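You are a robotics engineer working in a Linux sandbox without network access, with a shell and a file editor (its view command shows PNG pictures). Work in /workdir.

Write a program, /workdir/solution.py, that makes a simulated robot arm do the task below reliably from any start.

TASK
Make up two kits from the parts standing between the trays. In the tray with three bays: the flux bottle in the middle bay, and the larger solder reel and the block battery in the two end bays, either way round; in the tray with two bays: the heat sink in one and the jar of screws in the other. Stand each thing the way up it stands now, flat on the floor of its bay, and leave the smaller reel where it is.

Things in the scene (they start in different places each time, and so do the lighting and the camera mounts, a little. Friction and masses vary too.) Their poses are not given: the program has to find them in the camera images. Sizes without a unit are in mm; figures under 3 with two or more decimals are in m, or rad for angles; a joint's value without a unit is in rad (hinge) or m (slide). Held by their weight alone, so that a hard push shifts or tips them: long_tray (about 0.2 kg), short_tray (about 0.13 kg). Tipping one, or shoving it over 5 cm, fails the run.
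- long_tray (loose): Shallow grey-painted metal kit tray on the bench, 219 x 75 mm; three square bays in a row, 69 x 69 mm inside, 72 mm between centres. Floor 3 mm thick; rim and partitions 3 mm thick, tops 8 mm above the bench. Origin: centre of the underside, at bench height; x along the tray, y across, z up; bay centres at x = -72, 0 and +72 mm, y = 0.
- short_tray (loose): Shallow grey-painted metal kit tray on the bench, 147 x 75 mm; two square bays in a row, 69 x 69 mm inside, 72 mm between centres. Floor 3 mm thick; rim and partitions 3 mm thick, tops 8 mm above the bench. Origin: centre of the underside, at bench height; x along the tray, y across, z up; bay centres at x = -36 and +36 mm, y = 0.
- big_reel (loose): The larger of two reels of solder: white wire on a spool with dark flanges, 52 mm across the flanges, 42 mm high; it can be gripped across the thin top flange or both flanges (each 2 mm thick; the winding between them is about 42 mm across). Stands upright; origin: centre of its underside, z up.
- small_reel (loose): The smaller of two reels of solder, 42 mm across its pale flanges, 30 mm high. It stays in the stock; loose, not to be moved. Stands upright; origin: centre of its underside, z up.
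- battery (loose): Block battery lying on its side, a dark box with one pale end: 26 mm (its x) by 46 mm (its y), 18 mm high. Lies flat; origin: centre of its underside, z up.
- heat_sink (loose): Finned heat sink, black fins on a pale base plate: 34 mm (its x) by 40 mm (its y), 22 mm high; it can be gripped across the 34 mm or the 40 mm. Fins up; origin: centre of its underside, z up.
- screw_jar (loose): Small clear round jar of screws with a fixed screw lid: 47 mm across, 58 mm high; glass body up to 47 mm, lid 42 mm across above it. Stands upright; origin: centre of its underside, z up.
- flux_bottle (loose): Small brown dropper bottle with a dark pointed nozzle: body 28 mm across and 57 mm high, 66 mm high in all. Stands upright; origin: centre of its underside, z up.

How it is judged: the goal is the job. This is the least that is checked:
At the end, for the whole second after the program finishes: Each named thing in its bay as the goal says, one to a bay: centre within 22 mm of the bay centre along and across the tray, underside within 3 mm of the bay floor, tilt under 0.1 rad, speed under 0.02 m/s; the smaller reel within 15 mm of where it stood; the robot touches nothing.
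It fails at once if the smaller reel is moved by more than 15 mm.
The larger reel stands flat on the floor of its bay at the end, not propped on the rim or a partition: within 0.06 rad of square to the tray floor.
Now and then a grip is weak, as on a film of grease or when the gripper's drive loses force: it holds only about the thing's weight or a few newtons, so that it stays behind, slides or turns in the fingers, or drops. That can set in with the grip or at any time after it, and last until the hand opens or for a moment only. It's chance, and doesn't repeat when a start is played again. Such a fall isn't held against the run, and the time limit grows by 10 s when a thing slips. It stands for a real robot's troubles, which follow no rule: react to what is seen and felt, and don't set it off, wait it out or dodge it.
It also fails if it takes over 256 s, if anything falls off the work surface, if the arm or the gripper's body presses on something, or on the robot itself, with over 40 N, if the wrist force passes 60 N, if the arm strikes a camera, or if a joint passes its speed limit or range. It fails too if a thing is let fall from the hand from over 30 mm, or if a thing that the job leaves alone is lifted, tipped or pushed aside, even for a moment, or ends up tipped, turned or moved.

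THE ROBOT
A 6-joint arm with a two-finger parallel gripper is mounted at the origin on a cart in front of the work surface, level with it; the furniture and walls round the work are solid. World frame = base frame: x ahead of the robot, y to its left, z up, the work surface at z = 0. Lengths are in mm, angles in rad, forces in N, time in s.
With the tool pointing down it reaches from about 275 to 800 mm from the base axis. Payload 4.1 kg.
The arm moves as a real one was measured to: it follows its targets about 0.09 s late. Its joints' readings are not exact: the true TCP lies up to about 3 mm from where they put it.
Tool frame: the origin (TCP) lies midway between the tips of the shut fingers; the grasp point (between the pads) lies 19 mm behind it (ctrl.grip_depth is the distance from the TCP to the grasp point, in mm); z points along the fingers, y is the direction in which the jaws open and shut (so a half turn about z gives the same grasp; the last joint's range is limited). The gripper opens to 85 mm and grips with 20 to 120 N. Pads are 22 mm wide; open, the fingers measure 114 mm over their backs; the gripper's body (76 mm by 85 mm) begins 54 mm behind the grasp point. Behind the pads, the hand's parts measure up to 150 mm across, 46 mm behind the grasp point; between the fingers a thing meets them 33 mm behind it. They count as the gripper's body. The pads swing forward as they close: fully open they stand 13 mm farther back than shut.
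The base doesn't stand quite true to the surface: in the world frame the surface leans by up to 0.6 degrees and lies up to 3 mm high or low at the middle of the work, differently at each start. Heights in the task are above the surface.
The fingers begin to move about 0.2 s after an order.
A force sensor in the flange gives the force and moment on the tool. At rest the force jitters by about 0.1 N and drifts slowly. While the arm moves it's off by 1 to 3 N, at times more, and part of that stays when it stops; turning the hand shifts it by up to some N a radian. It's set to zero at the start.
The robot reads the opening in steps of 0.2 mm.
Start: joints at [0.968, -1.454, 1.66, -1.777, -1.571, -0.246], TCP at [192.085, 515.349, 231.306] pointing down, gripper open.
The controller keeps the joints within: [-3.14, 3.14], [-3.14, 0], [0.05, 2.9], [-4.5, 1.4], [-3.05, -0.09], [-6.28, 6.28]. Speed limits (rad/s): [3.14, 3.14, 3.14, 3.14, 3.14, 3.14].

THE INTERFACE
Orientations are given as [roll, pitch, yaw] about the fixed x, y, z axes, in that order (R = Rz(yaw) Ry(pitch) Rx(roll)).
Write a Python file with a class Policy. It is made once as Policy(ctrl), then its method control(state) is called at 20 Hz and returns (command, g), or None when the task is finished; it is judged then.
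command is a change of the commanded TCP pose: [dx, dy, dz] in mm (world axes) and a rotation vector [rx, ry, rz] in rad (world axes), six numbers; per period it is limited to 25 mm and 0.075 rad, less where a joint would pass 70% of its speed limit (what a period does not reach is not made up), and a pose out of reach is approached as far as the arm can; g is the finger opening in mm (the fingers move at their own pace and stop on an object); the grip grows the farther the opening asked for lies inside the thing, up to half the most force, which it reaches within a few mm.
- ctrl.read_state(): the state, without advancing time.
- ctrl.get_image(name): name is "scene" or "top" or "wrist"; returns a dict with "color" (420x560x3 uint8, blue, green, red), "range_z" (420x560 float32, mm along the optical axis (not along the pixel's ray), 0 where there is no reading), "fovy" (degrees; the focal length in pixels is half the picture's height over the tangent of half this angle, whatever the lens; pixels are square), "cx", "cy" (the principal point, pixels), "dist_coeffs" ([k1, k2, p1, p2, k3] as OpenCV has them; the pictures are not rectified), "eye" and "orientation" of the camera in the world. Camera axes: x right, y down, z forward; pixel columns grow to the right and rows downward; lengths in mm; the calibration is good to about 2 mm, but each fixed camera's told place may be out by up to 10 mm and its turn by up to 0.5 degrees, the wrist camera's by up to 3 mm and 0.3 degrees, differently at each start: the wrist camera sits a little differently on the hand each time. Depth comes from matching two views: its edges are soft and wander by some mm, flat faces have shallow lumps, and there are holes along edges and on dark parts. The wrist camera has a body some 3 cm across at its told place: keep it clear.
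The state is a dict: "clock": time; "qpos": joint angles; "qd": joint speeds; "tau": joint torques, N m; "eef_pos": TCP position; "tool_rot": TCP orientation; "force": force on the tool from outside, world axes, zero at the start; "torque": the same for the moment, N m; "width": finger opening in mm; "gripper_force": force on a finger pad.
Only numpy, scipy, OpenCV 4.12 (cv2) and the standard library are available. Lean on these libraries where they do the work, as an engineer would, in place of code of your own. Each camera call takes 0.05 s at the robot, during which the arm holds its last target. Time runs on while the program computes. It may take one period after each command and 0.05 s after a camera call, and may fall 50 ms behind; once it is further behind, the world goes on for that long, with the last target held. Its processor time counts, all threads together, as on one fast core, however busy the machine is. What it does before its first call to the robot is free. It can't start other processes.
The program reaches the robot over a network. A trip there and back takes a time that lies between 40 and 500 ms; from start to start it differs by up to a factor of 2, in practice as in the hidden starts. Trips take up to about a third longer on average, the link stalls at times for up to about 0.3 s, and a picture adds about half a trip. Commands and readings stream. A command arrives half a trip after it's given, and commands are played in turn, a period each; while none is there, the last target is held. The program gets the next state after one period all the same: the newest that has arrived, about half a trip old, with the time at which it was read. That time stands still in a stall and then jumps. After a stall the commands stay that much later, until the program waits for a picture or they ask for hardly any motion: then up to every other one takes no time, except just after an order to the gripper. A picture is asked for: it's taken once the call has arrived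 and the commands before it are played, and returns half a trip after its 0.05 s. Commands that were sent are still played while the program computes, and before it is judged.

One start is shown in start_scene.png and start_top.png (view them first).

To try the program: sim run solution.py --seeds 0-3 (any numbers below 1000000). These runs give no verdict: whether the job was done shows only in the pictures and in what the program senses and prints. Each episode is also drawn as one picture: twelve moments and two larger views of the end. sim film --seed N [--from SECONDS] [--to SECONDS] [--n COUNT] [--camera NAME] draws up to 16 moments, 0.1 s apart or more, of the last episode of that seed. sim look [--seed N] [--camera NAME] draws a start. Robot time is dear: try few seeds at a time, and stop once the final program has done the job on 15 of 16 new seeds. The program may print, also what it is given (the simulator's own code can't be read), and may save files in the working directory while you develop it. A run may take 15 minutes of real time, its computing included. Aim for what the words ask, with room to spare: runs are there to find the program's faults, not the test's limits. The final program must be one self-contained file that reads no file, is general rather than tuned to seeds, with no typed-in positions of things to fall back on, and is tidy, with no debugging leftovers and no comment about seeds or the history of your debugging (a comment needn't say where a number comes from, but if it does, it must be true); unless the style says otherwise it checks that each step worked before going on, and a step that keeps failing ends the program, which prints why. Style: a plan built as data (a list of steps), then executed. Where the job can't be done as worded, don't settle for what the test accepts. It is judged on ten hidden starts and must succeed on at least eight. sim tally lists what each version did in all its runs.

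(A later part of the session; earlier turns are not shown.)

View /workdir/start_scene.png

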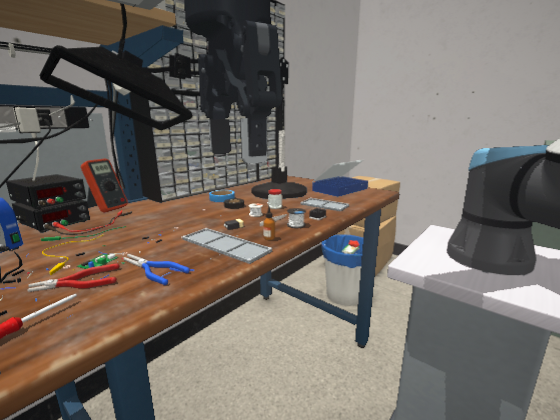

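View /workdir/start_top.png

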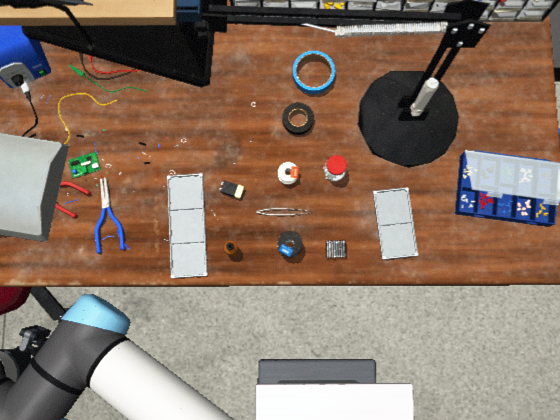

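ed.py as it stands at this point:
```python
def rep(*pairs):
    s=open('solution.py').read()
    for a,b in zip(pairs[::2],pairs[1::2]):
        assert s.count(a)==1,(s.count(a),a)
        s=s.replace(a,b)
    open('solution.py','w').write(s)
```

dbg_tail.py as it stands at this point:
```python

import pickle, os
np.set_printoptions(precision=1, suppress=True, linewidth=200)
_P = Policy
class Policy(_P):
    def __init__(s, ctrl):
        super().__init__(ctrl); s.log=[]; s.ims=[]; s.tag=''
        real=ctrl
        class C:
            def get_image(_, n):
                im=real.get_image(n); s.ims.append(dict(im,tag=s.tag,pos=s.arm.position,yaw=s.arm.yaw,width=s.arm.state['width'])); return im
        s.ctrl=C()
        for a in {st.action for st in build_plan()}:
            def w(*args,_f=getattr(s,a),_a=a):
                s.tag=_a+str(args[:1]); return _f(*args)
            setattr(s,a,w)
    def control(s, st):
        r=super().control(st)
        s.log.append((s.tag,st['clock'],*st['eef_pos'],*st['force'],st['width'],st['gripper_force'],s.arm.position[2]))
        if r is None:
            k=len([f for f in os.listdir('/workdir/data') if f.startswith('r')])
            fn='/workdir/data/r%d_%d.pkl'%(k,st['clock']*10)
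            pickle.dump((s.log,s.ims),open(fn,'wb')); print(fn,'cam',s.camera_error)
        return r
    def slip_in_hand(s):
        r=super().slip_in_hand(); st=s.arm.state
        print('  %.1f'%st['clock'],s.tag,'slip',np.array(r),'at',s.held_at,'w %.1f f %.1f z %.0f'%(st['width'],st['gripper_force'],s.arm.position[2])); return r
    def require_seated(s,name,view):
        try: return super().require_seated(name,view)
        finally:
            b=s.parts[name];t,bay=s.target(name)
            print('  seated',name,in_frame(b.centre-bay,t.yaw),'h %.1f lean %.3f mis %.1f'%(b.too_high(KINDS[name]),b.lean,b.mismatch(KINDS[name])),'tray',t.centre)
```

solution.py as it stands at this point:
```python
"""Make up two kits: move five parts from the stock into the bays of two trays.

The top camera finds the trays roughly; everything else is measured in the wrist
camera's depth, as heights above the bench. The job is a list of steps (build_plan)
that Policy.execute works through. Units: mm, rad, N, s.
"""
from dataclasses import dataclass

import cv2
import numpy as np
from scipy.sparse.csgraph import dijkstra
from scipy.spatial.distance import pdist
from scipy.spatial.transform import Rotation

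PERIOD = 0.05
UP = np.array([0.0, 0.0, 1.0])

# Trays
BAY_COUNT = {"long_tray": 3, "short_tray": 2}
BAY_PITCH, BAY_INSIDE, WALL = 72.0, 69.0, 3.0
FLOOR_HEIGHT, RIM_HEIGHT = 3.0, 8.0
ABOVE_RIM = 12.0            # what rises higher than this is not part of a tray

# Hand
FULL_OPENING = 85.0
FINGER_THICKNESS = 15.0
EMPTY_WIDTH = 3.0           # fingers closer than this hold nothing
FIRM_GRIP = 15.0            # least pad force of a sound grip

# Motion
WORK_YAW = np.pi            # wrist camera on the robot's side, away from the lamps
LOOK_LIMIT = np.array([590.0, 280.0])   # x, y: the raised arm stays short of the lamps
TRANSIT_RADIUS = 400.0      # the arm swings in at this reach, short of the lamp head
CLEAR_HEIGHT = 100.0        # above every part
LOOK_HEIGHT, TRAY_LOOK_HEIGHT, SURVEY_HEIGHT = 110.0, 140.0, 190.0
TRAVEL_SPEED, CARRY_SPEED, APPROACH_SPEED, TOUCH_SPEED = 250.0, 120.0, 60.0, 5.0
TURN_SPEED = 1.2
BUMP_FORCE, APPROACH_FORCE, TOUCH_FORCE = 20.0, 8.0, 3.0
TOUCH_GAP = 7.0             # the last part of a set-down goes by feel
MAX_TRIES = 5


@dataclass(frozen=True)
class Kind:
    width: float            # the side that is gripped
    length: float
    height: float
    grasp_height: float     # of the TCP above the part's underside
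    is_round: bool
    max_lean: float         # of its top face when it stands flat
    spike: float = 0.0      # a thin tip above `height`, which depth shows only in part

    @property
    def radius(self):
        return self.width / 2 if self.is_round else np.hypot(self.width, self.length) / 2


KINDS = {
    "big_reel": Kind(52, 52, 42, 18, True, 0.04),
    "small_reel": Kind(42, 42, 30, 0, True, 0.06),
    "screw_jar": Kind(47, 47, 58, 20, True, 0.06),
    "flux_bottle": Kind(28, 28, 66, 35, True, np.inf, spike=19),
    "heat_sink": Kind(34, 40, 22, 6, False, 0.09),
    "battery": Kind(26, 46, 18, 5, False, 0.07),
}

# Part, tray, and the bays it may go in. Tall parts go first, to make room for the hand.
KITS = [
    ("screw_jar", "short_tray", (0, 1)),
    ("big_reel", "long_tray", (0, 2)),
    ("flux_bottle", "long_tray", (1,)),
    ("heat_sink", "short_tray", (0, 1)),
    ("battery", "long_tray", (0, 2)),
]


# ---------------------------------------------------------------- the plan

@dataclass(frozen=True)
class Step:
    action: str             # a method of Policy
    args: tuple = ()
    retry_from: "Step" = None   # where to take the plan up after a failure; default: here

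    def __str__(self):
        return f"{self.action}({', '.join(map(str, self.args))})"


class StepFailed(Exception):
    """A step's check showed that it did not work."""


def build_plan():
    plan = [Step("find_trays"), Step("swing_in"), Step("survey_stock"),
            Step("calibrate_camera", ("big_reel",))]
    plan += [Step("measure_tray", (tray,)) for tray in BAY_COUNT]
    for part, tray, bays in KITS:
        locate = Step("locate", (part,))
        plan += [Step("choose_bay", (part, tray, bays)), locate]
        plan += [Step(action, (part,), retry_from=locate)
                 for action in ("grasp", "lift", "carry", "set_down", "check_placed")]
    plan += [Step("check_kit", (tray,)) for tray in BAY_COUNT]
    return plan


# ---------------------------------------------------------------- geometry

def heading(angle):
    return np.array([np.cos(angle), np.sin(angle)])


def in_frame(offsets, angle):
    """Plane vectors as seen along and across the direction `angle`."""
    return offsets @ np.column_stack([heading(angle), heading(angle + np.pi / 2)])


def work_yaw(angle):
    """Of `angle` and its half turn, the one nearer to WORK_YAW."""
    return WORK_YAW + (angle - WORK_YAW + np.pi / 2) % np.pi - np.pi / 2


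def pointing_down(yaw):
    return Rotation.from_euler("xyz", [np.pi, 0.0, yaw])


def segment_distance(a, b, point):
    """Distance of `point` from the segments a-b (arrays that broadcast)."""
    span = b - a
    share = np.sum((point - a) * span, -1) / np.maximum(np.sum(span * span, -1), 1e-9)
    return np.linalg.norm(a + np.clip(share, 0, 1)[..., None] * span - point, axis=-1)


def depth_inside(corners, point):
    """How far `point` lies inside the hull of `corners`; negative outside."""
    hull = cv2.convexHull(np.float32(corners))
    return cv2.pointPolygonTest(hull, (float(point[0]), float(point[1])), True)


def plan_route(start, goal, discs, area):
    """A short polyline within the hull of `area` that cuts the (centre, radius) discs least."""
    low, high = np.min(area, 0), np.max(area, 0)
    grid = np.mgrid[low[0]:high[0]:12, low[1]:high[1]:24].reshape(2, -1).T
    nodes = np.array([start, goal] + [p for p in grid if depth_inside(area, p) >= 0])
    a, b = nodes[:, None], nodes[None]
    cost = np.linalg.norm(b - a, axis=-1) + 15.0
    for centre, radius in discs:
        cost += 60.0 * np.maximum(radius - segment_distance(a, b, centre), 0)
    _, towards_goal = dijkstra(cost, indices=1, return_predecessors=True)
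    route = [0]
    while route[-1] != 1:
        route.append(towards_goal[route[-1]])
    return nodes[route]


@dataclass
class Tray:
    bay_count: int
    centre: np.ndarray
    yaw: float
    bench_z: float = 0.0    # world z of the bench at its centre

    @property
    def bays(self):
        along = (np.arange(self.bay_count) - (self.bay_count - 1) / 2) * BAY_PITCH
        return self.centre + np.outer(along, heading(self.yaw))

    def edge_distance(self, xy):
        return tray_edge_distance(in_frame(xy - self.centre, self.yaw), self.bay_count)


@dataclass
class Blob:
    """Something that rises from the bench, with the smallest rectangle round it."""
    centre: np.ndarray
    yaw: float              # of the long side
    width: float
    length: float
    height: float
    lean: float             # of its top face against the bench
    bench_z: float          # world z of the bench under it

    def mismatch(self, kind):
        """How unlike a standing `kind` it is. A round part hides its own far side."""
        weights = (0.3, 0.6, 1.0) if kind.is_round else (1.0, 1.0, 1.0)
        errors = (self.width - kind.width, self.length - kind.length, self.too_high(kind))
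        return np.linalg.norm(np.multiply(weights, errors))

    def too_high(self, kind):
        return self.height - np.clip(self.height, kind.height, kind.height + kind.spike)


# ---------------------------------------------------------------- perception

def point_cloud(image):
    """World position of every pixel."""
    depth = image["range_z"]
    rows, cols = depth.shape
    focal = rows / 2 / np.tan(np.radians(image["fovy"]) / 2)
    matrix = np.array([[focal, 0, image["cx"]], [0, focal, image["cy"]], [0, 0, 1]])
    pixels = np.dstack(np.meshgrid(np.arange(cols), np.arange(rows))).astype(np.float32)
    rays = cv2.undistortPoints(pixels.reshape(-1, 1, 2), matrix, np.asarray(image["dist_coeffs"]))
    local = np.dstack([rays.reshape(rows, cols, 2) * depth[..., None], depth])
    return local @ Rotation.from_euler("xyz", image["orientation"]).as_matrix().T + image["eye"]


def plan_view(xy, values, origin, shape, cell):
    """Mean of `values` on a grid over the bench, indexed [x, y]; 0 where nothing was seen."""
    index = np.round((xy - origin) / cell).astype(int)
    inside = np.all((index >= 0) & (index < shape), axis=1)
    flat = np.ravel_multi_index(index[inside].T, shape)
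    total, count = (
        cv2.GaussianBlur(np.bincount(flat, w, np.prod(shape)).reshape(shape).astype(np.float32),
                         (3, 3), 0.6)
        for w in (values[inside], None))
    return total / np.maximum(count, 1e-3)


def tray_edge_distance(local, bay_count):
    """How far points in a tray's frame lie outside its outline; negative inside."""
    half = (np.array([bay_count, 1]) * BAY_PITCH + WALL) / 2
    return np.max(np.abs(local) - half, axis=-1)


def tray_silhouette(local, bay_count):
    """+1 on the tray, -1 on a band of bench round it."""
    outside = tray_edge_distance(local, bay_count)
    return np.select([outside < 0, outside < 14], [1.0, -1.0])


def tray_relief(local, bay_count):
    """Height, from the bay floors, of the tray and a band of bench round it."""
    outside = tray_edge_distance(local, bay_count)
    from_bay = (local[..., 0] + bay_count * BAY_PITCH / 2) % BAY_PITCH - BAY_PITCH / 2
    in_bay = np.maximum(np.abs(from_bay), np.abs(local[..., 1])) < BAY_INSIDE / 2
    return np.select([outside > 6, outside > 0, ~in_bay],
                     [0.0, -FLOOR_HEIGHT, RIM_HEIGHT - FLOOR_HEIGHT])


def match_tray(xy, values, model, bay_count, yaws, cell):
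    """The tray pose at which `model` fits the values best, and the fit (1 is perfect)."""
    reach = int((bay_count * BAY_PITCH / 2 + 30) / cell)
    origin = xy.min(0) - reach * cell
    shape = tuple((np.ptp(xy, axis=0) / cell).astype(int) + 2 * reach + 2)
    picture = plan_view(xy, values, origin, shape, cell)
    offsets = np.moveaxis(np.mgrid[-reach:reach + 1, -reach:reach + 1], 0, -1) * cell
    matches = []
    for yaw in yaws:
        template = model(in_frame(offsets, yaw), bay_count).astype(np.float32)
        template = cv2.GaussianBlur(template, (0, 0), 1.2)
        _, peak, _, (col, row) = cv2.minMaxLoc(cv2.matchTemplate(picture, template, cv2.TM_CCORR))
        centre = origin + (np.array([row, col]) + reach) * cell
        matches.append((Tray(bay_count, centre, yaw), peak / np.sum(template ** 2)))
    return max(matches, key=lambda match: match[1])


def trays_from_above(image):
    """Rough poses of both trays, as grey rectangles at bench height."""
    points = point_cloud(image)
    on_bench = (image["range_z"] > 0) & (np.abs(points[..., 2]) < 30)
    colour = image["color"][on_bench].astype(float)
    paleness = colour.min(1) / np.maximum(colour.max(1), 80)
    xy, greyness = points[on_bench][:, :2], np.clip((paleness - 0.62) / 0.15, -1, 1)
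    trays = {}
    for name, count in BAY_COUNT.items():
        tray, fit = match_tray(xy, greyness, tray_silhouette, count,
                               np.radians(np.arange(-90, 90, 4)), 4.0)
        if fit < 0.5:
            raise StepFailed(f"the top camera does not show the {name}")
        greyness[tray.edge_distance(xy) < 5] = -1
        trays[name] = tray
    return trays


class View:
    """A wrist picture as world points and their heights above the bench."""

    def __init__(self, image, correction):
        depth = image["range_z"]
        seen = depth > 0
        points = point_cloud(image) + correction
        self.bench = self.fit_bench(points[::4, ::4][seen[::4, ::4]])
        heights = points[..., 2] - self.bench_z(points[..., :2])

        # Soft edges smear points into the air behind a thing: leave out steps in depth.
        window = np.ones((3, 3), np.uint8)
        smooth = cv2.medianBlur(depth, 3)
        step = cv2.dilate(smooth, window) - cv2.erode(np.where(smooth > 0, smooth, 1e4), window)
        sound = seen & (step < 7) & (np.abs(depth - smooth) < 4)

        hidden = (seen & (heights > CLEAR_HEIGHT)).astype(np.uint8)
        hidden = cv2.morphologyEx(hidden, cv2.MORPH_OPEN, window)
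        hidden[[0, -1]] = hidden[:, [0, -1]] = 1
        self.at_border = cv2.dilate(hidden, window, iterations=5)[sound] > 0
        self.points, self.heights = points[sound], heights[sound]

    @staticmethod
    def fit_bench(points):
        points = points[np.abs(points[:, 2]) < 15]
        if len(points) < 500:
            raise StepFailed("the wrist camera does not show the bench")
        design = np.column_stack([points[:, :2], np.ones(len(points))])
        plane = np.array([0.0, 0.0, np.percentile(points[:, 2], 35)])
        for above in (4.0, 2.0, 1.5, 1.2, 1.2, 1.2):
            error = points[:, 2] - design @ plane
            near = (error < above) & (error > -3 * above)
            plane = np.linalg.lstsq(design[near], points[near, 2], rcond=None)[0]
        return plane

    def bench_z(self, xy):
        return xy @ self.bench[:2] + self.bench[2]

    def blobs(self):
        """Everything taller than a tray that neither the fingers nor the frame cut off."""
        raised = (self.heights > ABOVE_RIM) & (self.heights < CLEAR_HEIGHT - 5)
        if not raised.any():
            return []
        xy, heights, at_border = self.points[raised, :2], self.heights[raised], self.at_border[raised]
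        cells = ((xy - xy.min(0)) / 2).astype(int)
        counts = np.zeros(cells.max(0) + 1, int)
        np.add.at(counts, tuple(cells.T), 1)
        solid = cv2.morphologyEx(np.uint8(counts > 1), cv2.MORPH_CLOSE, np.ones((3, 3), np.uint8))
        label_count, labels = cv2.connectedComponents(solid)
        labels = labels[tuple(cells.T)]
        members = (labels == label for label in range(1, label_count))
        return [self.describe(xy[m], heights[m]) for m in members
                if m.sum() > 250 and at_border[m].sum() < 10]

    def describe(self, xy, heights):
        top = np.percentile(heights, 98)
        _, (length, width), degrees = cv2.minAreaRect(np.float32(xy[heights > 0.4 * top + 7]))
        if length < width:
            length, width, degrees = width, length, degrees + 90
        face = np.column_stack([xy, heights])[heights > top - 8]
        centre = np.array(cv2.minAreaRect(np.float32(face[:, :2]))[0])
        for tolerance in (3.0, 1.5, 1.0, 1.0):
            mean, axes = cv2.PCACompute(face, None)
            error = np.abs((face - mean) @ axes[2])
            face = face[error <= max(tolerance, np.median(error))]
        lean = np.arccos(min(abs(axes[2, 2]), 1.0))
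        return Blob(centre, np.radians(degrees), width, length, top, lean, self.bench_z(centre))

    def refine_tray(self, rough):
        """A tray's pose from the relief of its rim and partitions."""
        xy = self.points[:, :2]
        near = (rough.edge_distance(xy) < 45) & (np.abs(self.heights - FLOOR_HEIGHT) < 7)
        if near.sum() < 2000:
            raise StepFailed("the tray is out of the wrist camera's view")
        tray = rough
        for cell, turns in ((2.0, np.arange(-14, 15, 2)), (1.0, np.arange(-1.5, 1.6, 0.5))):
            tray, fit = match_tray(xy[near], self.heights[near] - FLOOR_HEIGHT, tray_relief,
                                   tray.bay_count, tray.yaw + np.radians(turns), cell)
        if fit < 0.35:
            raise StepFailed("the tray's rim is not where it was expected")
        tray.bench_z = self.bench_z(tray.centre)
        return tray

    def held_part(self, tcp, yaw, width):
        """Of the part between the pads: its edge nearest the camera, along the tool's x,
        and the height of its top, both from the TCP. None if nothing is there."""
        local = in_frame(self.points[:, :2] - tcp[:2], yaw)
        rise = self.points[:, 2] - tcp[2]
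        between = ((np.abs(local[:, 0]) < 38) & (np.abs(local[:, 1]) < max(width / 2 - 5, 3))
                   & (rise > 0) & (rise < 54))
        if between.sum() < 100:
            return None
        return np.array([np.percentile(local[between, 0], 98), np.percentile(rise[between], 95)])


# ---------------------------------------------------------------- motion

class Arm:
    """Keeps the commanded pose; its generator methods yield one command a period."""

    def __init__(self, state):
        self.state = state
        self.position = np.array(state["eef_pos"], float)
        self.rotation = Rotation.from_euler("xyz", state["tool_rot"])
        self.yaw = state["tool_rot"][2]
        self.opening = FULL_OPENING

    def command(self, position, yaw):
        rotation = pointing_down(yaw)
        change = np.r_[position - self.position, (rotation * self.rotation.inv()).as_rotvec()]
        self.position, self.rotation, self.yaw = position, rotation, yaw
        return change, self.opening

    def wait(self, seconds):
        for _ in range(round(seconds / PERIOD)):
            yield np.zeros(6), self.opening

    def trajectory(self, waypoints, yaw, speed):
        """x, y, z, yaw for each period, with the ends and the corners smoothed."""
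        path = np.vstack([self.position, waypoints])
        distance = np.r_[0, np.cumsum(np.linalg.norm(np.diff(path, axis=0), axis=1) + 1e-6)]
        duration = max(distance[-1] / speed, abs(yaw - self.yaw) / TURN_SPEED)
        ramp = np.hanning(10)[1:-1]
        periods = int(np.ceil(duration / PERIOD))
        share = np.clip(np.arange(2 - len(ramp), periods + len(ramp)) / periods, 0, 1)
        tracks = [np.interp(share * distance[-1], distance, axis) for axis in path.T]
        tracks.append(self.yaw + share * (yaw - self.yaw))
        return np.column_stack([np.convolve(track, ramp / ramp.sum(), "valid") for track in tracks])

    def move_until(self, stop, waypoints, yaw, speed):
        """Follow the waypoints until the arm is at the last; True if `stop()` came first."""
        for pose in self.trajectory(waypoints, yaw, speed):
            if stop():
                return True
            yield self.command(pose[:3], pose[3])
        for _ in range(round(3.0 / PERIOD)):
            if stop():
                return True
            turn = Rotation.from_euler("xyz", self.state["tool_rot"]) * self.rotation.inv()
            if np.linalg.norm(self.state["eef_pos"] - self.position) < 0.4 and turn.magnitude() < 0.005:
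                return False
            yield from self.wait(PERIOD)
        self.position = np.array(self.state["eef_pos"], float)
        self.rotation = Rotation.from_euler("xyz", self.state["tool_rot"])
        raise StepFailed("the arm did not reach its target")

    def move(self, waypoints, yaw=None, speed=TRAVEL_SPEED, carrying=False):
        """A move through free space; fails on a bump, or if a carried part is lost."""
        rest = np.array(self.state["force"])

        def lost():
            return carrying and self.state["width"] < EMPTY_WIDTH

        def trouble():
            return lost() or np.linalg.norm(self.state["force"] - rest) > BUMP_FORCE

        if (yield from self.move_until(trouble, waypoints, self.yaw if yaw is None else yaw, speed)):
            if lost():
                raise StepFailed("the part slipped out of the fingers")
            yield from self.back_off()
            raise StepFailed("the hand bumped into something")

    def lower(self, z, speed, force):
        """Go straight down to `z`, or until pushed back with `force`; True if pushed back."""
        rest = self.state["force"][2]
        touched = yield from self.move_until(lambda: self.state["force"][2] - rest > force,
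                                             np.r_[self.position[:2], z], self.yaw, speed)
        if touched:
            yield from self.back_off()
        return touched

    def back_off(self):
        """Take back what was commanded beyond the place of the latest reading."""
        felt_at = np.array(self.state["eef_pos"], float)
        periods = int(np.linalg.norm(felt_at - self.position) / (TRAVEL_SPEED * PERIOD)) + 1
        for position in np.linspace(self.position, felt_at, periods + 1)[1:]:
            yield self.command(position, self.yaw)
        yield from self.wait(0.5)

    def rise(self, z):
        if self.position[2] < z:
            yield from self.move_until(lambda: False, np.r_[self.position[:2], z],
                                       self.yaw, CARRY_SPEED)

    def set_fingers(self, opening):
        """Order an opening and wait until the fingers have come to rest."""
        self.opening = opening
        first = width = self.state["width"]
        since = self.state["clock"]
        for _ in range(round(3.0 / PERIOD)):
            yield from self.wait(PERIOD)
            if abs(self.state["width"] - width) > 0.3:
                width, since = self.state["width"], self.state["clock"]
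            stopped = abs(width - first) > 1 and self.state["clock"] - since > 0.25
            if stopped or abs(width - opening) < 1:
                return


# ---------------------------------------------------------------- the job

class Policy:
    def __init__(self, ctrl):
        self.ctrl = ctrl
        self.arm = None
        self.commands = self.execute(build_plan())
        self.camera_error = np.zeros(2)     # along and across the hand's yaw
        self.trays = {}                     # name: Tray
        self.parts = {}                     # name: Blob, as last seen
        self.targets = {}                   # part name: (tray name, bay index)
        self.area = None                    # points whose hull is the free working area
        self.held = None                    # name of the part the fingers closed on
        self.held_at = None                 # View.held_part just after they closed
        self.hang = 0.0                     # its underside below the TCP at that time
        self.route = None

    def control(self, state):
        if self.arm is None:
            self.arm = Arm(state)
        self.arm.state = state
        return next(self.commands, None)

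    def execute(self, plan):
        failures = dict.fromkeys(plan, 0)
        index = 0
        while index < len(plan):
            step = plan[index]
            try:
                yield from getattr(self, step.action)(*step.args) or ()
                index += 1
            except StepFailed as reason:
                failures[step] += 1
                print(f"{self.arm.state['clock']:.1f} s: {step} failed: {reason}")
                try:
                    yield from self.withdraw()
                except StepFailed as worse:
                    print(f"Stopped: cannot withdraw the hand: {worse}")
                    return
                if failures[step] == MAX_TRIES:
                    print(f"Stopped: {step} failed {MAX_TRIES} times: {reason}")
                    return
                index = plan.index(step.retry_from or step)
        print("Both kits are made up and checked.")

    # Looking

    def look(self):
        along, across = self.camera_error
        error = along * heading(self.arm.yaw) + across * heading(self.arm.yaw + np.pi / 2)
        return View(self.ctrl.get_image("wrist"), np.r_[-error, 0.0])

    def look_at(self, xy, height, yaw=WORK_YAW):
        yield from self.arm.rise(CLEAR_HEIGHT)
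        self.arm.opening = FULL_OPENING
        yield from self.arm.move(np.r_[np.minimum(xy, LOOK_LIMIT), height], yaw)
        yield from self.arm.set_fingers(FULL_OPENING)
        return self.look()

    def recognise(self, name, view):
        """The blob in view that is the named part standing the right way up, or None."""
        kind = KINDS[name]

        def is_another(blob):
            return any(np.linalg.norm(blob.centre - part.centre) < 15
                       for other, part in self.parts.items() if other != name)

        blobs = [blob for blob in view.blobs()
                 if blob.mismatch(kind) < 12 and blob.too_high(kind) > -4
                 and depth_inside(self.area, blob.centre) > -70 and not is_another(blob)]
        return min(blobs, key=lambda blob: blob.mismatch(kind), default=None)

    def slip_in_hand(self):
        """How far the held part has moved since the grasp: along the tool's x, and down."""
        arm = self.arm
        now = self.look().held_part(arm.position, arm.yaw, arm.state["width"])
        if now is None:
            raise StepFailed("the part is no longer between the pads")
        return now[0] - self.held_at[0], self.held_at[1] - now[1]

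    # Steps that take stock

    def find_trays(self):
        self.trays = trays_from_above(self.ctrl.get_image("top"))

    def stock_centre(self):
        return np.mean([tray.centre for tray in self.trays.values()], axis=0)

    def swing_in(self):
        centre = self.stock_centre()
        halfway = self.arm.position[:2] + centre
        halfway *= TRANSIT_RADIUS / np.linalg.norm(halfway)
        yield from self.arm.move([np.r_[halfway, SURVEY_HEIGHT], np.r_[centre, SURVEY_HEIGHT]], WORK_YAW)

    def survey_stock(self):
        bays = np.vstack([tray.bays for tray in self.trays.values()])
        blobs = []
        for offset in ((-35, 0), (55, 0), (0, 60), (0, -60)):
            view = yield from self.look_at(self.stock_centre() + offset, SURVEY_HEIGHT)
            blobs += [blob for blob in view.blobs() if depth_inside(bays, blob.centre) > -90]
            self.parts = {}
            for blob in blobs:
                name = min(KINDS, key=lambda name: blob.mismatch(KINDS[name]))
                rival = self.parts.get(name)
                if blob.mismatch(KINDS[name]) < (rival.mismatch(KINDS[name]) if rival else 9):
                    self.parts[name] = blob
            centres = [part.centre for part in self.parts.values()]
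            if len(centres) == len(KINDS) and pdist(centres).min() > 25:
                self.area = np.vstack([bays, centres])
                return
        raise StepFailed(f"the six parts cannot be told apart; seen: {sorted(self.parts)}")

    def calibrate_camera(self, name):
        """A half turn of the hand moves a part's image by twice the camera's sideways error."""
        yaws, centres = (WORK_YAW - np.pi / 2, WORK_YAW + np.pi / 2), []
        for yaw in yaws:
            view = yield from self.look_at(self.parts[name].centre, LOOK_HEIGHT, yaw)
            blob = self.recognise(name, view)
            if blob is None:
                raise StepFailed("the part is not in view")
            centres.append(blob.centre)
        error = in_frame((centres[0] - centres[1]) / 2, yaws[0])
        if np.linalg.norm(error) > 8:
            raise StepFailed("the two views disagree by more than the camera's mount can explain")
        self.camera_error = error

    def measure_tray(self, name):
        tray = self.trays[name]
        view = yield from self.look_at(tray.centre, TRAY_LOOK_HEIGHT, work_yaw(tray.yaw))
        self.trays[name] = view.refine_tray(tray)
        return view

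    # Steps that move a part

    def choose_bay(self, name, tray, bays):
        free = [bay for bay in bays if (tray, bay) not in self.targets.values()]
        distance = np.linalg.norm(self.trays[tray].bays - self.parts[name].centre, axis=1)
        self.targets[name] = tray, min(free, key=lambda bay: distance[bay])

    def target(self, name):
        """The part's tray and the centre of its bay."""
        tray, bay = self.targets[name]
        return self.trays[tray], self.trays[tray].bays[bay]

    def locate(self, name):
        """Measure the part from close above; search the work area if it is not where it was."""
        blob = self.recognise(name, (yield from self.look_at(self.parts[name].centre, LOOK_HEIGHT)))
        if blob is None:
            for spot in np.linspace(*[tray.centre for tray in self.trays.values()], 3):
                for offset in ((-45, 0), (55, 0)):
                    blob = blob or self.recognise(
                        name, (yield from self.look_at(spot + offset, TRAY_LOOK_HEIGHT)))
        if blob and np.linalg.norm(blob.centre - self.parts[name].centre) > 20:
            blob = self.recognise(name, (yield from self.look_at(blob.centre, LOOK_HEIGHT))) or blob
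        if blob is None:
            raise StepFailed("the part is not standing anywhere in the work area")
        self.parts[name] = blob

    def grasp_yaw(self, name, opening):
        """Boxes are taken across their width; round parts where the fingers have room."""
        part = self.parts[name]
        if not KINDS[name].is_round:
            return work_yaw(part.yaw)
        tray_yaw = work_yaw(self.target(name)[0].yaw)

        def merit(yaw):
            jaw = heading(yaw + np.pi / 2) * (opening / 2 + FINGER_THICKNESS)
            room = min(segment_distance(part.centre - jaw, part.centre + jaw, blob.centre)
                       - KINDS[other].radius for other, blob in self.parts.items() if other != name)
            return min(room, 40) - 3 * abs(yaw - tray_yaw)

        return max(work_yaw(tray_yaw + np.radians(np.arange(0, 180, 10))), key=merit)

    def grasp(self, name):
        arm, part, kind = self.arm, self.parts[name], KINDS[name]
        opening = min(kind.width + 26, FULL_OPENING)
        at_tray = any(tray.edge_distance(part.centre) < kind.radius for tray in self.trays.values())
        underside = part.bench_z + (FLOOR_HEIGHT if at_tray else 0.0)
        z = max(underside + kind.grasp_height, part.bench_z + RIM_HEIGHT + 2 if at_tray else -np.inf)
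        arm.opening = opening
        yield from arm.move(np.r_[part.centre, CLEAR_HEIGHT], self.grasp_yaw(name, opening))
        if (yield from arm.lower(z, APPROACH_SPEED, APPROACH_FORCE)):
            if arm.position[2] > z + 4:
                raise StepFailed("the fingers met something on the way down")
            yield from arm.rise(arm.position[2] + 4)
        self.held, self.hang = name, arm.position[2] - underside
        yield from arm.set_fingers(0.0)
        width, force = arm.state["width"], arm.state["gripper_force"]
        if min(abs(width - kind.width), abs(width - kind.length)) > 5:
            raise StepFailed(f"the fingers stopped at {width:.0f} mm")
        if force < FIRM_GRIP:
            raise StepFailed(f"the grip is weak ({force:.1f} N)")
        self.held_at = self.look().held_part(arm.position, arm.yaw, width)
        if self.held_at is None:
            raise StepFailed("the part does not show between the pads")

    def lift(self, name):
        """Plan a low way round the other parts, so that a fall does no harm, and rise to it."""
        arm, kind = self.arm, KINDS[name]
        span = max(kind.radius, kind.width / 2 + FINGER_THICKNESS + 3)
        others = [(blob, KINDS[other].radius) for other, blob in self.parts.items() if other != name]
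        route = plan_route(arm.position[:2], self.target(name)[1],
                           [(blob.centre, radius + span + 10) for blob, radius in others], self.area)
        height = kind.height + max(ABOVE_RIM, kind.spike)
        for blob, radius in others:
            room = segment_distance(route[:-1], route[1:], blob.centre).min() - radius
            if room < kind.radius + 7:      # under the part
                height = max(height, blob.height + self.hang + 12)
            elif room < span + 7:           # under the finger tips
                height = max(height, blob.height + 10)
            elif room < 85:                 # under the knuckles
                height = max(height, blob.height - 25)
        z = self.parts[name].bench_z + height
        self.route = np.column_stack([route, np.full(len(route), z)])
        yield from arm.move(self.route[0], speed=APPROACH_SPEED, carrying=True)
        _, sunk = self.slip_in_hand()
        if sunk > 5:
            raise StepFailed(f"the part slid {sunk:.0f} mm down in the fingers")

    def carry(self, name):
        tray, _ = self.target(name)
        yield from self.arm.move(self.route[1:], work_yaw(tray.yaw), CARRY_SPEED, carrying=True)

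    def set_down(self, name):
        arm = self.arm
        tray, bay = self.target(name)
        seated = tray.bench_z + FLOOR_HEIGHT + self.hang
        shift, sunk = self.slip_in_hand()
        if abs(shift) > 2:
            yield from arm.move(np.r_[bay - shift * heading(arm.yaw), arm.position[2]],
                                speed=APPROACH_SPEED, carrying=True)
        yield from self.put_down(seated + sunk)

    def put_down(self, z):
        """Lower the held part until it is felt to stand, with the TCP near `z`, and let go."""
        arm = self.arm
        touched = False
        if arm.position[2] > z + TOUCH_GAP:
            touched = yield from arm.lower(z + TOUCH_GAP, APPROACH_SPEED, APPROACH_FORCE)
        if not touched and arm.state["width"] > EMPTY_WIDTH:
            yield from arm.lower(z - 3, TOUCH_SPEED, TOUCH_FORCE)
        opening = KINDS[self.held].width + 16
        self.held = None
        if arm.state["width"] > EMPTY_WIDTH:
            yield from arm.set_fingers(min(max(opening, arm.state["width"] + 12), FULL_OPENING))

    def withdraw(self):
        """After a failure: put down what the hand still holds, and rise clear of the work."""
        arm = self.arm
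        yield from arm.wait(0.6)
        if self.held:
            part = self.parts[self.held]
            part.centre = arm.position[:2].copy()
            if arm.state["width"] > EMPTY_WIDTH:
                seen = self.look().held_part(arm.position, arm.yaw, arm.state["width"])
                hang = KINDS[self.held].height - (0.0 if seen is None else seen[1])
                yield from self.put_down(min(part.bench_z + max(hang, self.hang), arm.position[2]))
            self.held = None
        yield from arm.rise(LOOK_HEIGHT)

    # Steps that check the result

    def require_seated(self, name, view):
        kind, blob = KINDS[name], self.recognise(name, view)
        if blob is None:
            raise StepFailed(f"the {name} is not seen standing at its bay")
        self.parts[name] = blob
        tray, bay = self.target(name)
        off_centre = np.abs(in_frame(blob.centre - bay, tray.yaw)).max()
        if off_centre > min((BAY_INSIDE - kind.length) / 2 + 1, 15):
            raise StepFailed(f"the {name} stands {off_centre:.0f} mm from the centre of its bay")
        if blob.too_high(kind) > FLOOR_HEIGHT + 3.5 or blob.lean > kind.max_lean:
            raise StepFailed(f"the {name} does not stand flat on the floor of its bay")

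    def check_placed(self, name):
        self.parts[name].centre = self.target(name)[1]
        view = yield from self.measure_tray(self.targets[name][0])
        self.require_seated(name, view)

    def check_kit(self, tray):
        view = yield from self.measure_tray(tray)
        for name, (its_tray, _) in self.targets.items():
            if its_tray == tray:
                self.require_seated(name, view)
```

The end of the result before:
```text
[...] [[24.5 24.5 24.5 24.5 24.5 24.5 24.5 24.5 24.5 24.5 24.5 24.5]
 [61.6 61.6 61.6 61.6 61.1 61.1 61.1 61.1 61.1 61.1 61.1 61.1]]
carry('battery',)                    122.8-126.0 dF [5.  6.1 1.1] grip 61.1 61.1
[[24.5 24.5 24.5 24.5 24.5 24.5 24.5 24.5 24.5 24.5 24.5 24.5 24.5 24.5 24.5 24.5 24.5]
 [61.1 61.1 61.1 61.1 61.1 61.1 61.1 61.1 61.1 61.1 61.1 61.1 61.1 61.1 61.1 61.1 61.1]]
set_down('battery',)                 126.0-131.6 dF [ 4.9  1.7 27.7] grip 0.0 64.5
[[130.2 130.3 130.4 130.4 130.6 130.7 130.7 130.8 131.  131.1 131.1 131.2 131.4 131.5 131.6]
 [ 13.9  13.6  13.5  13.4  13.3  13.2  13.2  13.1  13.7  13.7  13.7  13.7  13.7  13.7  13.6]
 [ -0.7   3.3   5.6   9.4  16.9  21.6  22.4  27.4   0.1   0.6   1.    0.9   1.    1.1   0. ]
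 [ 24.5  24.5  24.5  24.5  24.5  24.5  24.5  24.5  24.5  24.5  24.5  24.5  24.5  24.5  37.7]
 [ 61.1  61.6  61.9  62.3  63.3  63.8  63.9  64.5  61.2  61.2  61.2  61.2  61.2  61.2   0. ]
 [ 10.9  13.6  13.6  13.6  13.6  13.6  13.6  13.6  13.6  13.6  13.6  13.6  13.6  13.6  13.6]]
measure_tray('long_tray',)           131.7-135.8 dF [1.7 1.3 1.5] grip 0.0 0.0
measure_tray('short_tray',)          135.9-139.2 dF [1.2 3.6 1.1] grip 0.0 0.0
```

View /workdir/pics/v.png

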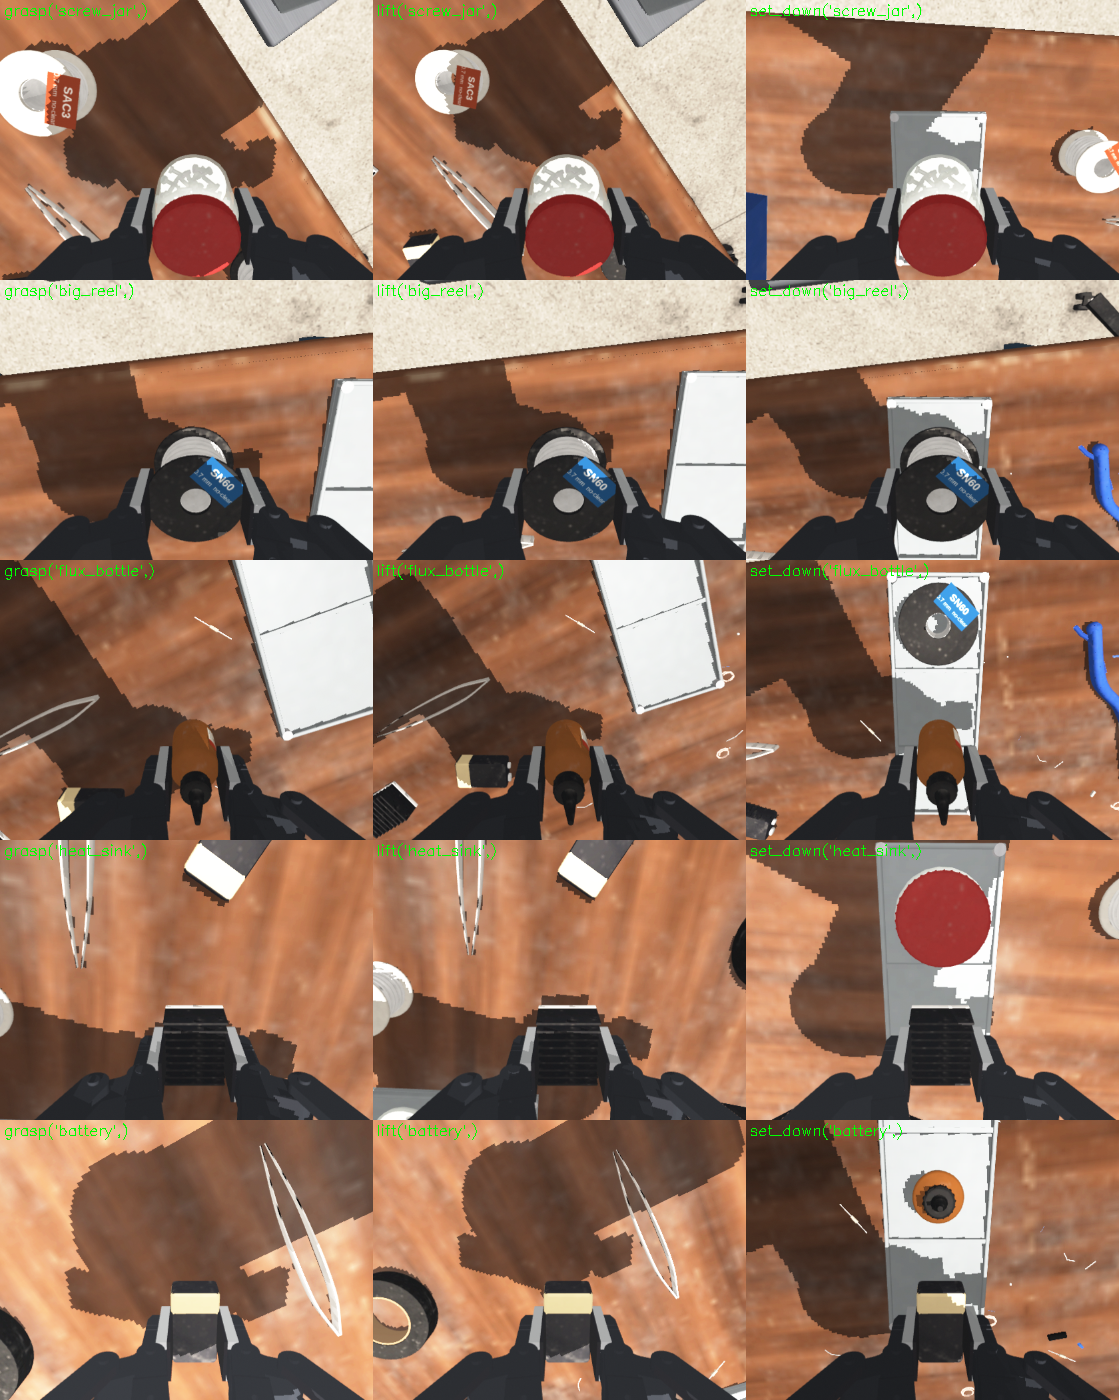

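```bash
cd /workdir; cat > e2.py <<'E'
from ed import rep
rep('FIRM_GRIP = 15.0 ','FIRM_GRIP = 35.0 ',
'''TRAVEL_SPEED, CARRY_SPEED, APPROACH_SPEED, TOUCH_SPEED = 250.0, 120.0, 60.0, 5.0
''','''TRAVEL_SPEED, CARRY_SPEED, APPROACH_SPEED = 280.0, 120.0, 60.0
LOWERING_SPEED, TOUCH_SPEED = 35.0, 3.0
''',
'20.0, 8.0, 3.0','20.0, 8.0, 2.0','TOUCH_GAP = 7.0','TOUCH_GAP = 5.0',
'''    for part, tray, bays in KITS:
        locate''','''    first_move = len(plan)
    for part, tray, bays in KITS:
        locate''',
'''Step("check_kit", (tray,)) for''','''Step("check_kit", (tray,), retry_from=plan[first_move]) for''',
'''    def lower(self, z, speed, force):
        """Go straight down to `z`, or until pushed back with `force`; True if pushed back."""
        rest = self.state["force"][2]
        touched = yield from self.move_until(lambda: self.state["force"][2] - rest > force,
                                             np.r_[self.position[:2], z], self.yaw, speed)
        if touched:
            yield from self.back_off()
        return touched
''','''    def lower(self, z, speed, force, alarm=lambda: False):
        """Go straight down to `z`; True if stopped short by a push of `force` or by `alarm()`."""
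        rest = self.state["force"][2]
        stopped = yield from self.move_until(lambda: self.state["force"][2] - rest > force or alarm(),
                                             np.r_[self.position[:2], z], self.yaw, speed)
        if stopped:
            yield from self.back_off()
        return stopped
''',
'''        yield from self.wait(0.5)
''','''        yield from self.wait(0.2)
''',
'''            if stopped or abs(width - opening) < 1:
                return
''','''            if stopped or abs(width - opening) < 1:
                return

    def grip(self, width):
        """Close on a thing. The pads swing forward as they bite, so the hand gives way upward."""
        self.opening = width + 4
        yield from self.wait(0.3)
        self.opening = 0.0
        yield from self.wait(0.15)
        yield self.command(self.position + 0.8 * UP, self.yaw)
        yield from self.wait(0.5)
        yield from self.set_fingers(0.0)
''',
'''        first = width = self.state["width"]
        since = self.state["clock"]
''','''        width, since = self.state["width"], self.state["clock"]
''',
'''            stopped = abs(width - first) > 1 and self.state["clock"] - since > 0.25
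            if stopped or abs(width - opening) < 1:''','''            blocked = width > opening and self.state["gripper_force"] > 1
            if abs(width - opening) < 1.5 or (blocked and self.state["clock"] - since > 0.2):''',
'yield from arm.set_fingers(0.0)','yield from arm.grip(kind.width)',
'''        self.area = None  ''','''        self.placed = set()                 # parts seen seated; their steps are passed over
        self.area = None  ''',
'''                yield from getattr(self, step.action)(*step.args) or ()
''','''                if self.placed.isdisjoint(step.args):
                    yield from getattr(self, step.action)(*step.args) or ()
''',
'if sunk > 5:','if sunk > 3:',
'''        yield from self.put_down(seated + sunk)

    def put_down(self, z):
        """Lower the held part until it is felt to stand, with the TCP near `z`, and let go."""
        arm = self.arm
        touched = False
        if arm.position[2] > z + TOUCH_GAP:
            touched = yield from arm.lower(z + TOUCH_GAP, APPROACH_SPEED, APPROACH_FORCE)
        if not touched and arm.state["width"] > EMPTY_WIDTH:
            yield from arm.lower(z - 3, TOUCH_SPEED, TOUCH_FORCE)
        opening = KINDS[self.held].width + 16
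        self.held = None
        if arm.state["width"] > EMPTY_WIDTH:
            yield from arm.set_fingers(min(max(opening, arm.state["width"] + 12), FULL_OPENING))
''','''        yield from self.put_down(seated, sunk)

    def put_down(self, seated, sunk):
        """Lower the held part until it is felt to stand, and let go. `seated` is the TCP's z
        at which it would stand had it not sunk in the fingers."""
        arm = self.arm
        for _ in range(MAX_TRIES):
            if arm.position[2] < seated + sunk + TOUCH_GAP + 2:
                break
            grip = arm.state["gripper_force"]
            yield from arm.lower(seated + sunk + TOUCH_GAP, LOWERING_SPEED, APPROACH_FORCE,
                                 alarm=lambda: abs(arm.state["gripper_force"] - grip) > 10)
            _, sunk = self.slip_in_hand()
        yield from arm.lower(seated + sunk - 2, TOUCH_SPEED, TOUCH_FORCE)
        width = max(KINDS[self.held].width, arm.state["width"])
        self.held = None
        yield from arm.set_fingers(min(width + 16, FULL_OPENING))
''',
'''        now = self.look().held_part(arm.position, arm.yaw, arm.state["width"])
        if now is None:
            raise StepFailed("the part is no longer between the pads")
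''','''        now = self.look().held_part(arm.position, arm.yaw, arm.state["width"])
        if now is None or arm.state["width"] < EMPTY_WIDTH:
            raise PartLost
''',
'''                raise StepFailed("the part slipped out of the fingers")''','''                raise PartLost''',
'''def build_plan():''','''class PartLost(StepFailed):
    def __init__(self):
        super().__init__("the part slipped out of the fingers")


def build_plan():''',
'''            if arm.state["width"] > EMPTY_WIDTH:
                seen = self.look().held_part(arm.position, arm.yaw, arm.state["width"])
                hang = KINDS[self.held].height - (0.0 if seen is None else seen[1])
                yield from self.put_down(min(part.bench_z + max(hang, self.hang), arm.position[2]))
''','''            with suppress(PartLost):
                sunk = 0.0 if self.held_at is None else self.slip_in_hand()[1]
                yield from self.put_down(part.bench_z + self.hang, sunk)
''',
'self.held, self.hang = name, arm.position[2] - underside','self.held, self.held_at, self.hang = name, None, arm.position[2] - underside',
'from dataclasses','from contextlib import suppress\nfrom dataclasses',
'''        kind, blob = KINDS[name], self.recognise(name, view)
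''','''        self.placed.discard(name)
        kind, blob = KINDS[name], self.recognise(name, view)
''',
'''floor of its bay")
''','''floor of its bay")
        self.placed.add(name)
''')
E
python3 e2.py; sed -i "s/print('  %.1f'%st\['clock'\]/(max(np.abs(r))>1.5 or st['gripper_force']<50) and print('  %.1f'%st['clock']/; s/print('  seated'/(s.tag.startswith('measure') and s.arm.state['clock']-getattr(s,'_t'+name,-99)>90 or name not in s.placed) and setattr(s,'_t'+name,999) is None and print('  seated'/" dbg_tail.py; cat solution.py dbg_tail.py > dbg.py; sim run dbg.py --seeds 1-4
```

```text
seed 1: ran (117.66 s, 0.5 s of it while the program computed)
  peaks (forces smoothed over 0.04 s; joint_speed as a share of its limit): {'wrist_N': 24.16, 'joint_speed': 0.55}
  printed:
    28.5 s: grasp(screw_jar) failed: the grip is weak (4.7 N)
      seated screw_jar [2.  1.4] h 3.7 lean 0.005 mis 4.3 tray [482.7 334.4]
    64.8 s: grasp(big_reel) failed: the fingers stopped at 47 mm
    76.5 s: grasp(big_reel) failed: the fingers stopped at 47 mm
    88.4 s: grasp(big_reel) failed: the fingers stopped at 47 mm
    100.2 s: grasp(big_reel) failed: the fingers stopped at 47 mm
    112.0 s: grasp(big_reel) failed: the fingers stopped at 47 mm
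    Stopped: grasp(big_reel) failed 5 times: the fingers stopped at 47 mm
    /workdir/data/r2_1159.pkl cam [-1.7  1.5]
seed 2: ran (133.92 s, 1.24 s of it while the program computed)
  peaks (forces smoothed over 0.04 s; joint_speed as a share of its limit): {'wrist_N': 23.06, 'joint_speed': 0.54}
  printed:
      seated screw_jar [-0.  -1.1] h 4.2 lean 0.006 mis 5.0 tray [ 485.8 -118. ]
      seated big_reel [0.3 1.5] h 4.5 lean 0.005 mis 4.9 tray [477.4 312.1]
      71.0 lift('flux_bottle',) slip [ 0.  -1.7] at [12.8 38.6] w 26.2 f 58.9 z 84
      75.9 set_down('flux_bottle',) slip [ 0.2 -1.8] at [12.8 38.6] w 26.2 f 58.9 z 43
      77.2 set_down('flux_bottle',) slip [ 0.2 -3.2] at [12.8 38.6] w 26.2 f 58.9 z 41
      seated flux_bottle [0.3 0.6] h 0.0 lean 1.434 mis 3.0 tray [477.7 311.9]
      seated heat_sink [0.6 0.6] h 3.1 lean 0.007 mis 4.6 tray [ 485.4 -117.9]
      seated battery [-0.4 -0.6] h 3.9 lean 0.014 mis 4.1 tray [477.4 312.2]
    Both kits are made up and checked.
    /workdir/data/r3_1317.pkl cam [-3.3 -1.5]
seed 3: stopped at 161.20 s: the program stopped with an error, or used up its computing time (161.2 s, 1.11 s of it while the program computed)
  peaks (forces smoothed over 0.04 s; joint_speed as a share of its limit): {'wrist_N': 36.76, 'joint_speed': 0.54}
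  printed:
    Traceback (most recent call last):
      File "/workdir/dbg.py", line 801, in control
        pickle.dump((s.log,s.ims),open(fn,'wb')); print(fn,'cam',s.camera_error)
        ~~~~~~~~~~~^^^^^^^^^^^^^^^^^^^^^^^^^^^^^
    OSError: [Errno 27] File too large
      seated screw_jar [ 0.2 -0.3] h 4.0 lean 0.005 mis 4.8 tray [475.4 309.9]
      seated big_reel [-1.1  1.8] h 4.2 lean 0.003 mis 4.6 tray [ 475.6 -127.2]
      87.9 lift('flux_bottle',) slip [0.2 2.1] at [12.2 41.1] w 26.0 f 58.9 z 84
      seated flux_bottle [-0.3 -0.3] h 0.0 lean 1.401 mis 3.0 tray [ 475.7 -126.8]
      seated heat_sink [0.8 0.3] h 2.7 lean 0.009 mis 3.3 tray [475.7 309.9]
      seated battery [0.7 0.3] h 3.9 lean 0.012 mis 4.1 tray [ 475.2 -127.3]
    Both kits are made up and checked.
seed 4: ran (77.83 s, 0.44 s of it while the program computed)
  peaks (forces smoothed over 0.04 s; joint_speed as a share of its limit): {'wrist_N': 23.57, 'joint_speed': 0.54}
  printed:
      seated screw_jar [1.1 1. ] h 4.0 lean 0.007 mis 4.5 tray [ 485.4 -128.5]
    64.2 s: lift(big_reel) failed: the arm did not reach its target
    Stopped: cannot withdraw the hand: the arm did not reach its target
    /workdir/data/r1_760.pkl cam [-0.9 -0.6]
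seed 1 drawn, picture: /workdir/pics/film_7_1.png
seed 2 drawn, picture: /workdir/pics/film_7_2.png
seed 3 drawn, picture: /workdir/pics/film_7_3.png
seed 4 drawn, picture: /workdir/pics/film_7_4.png
4 run
```

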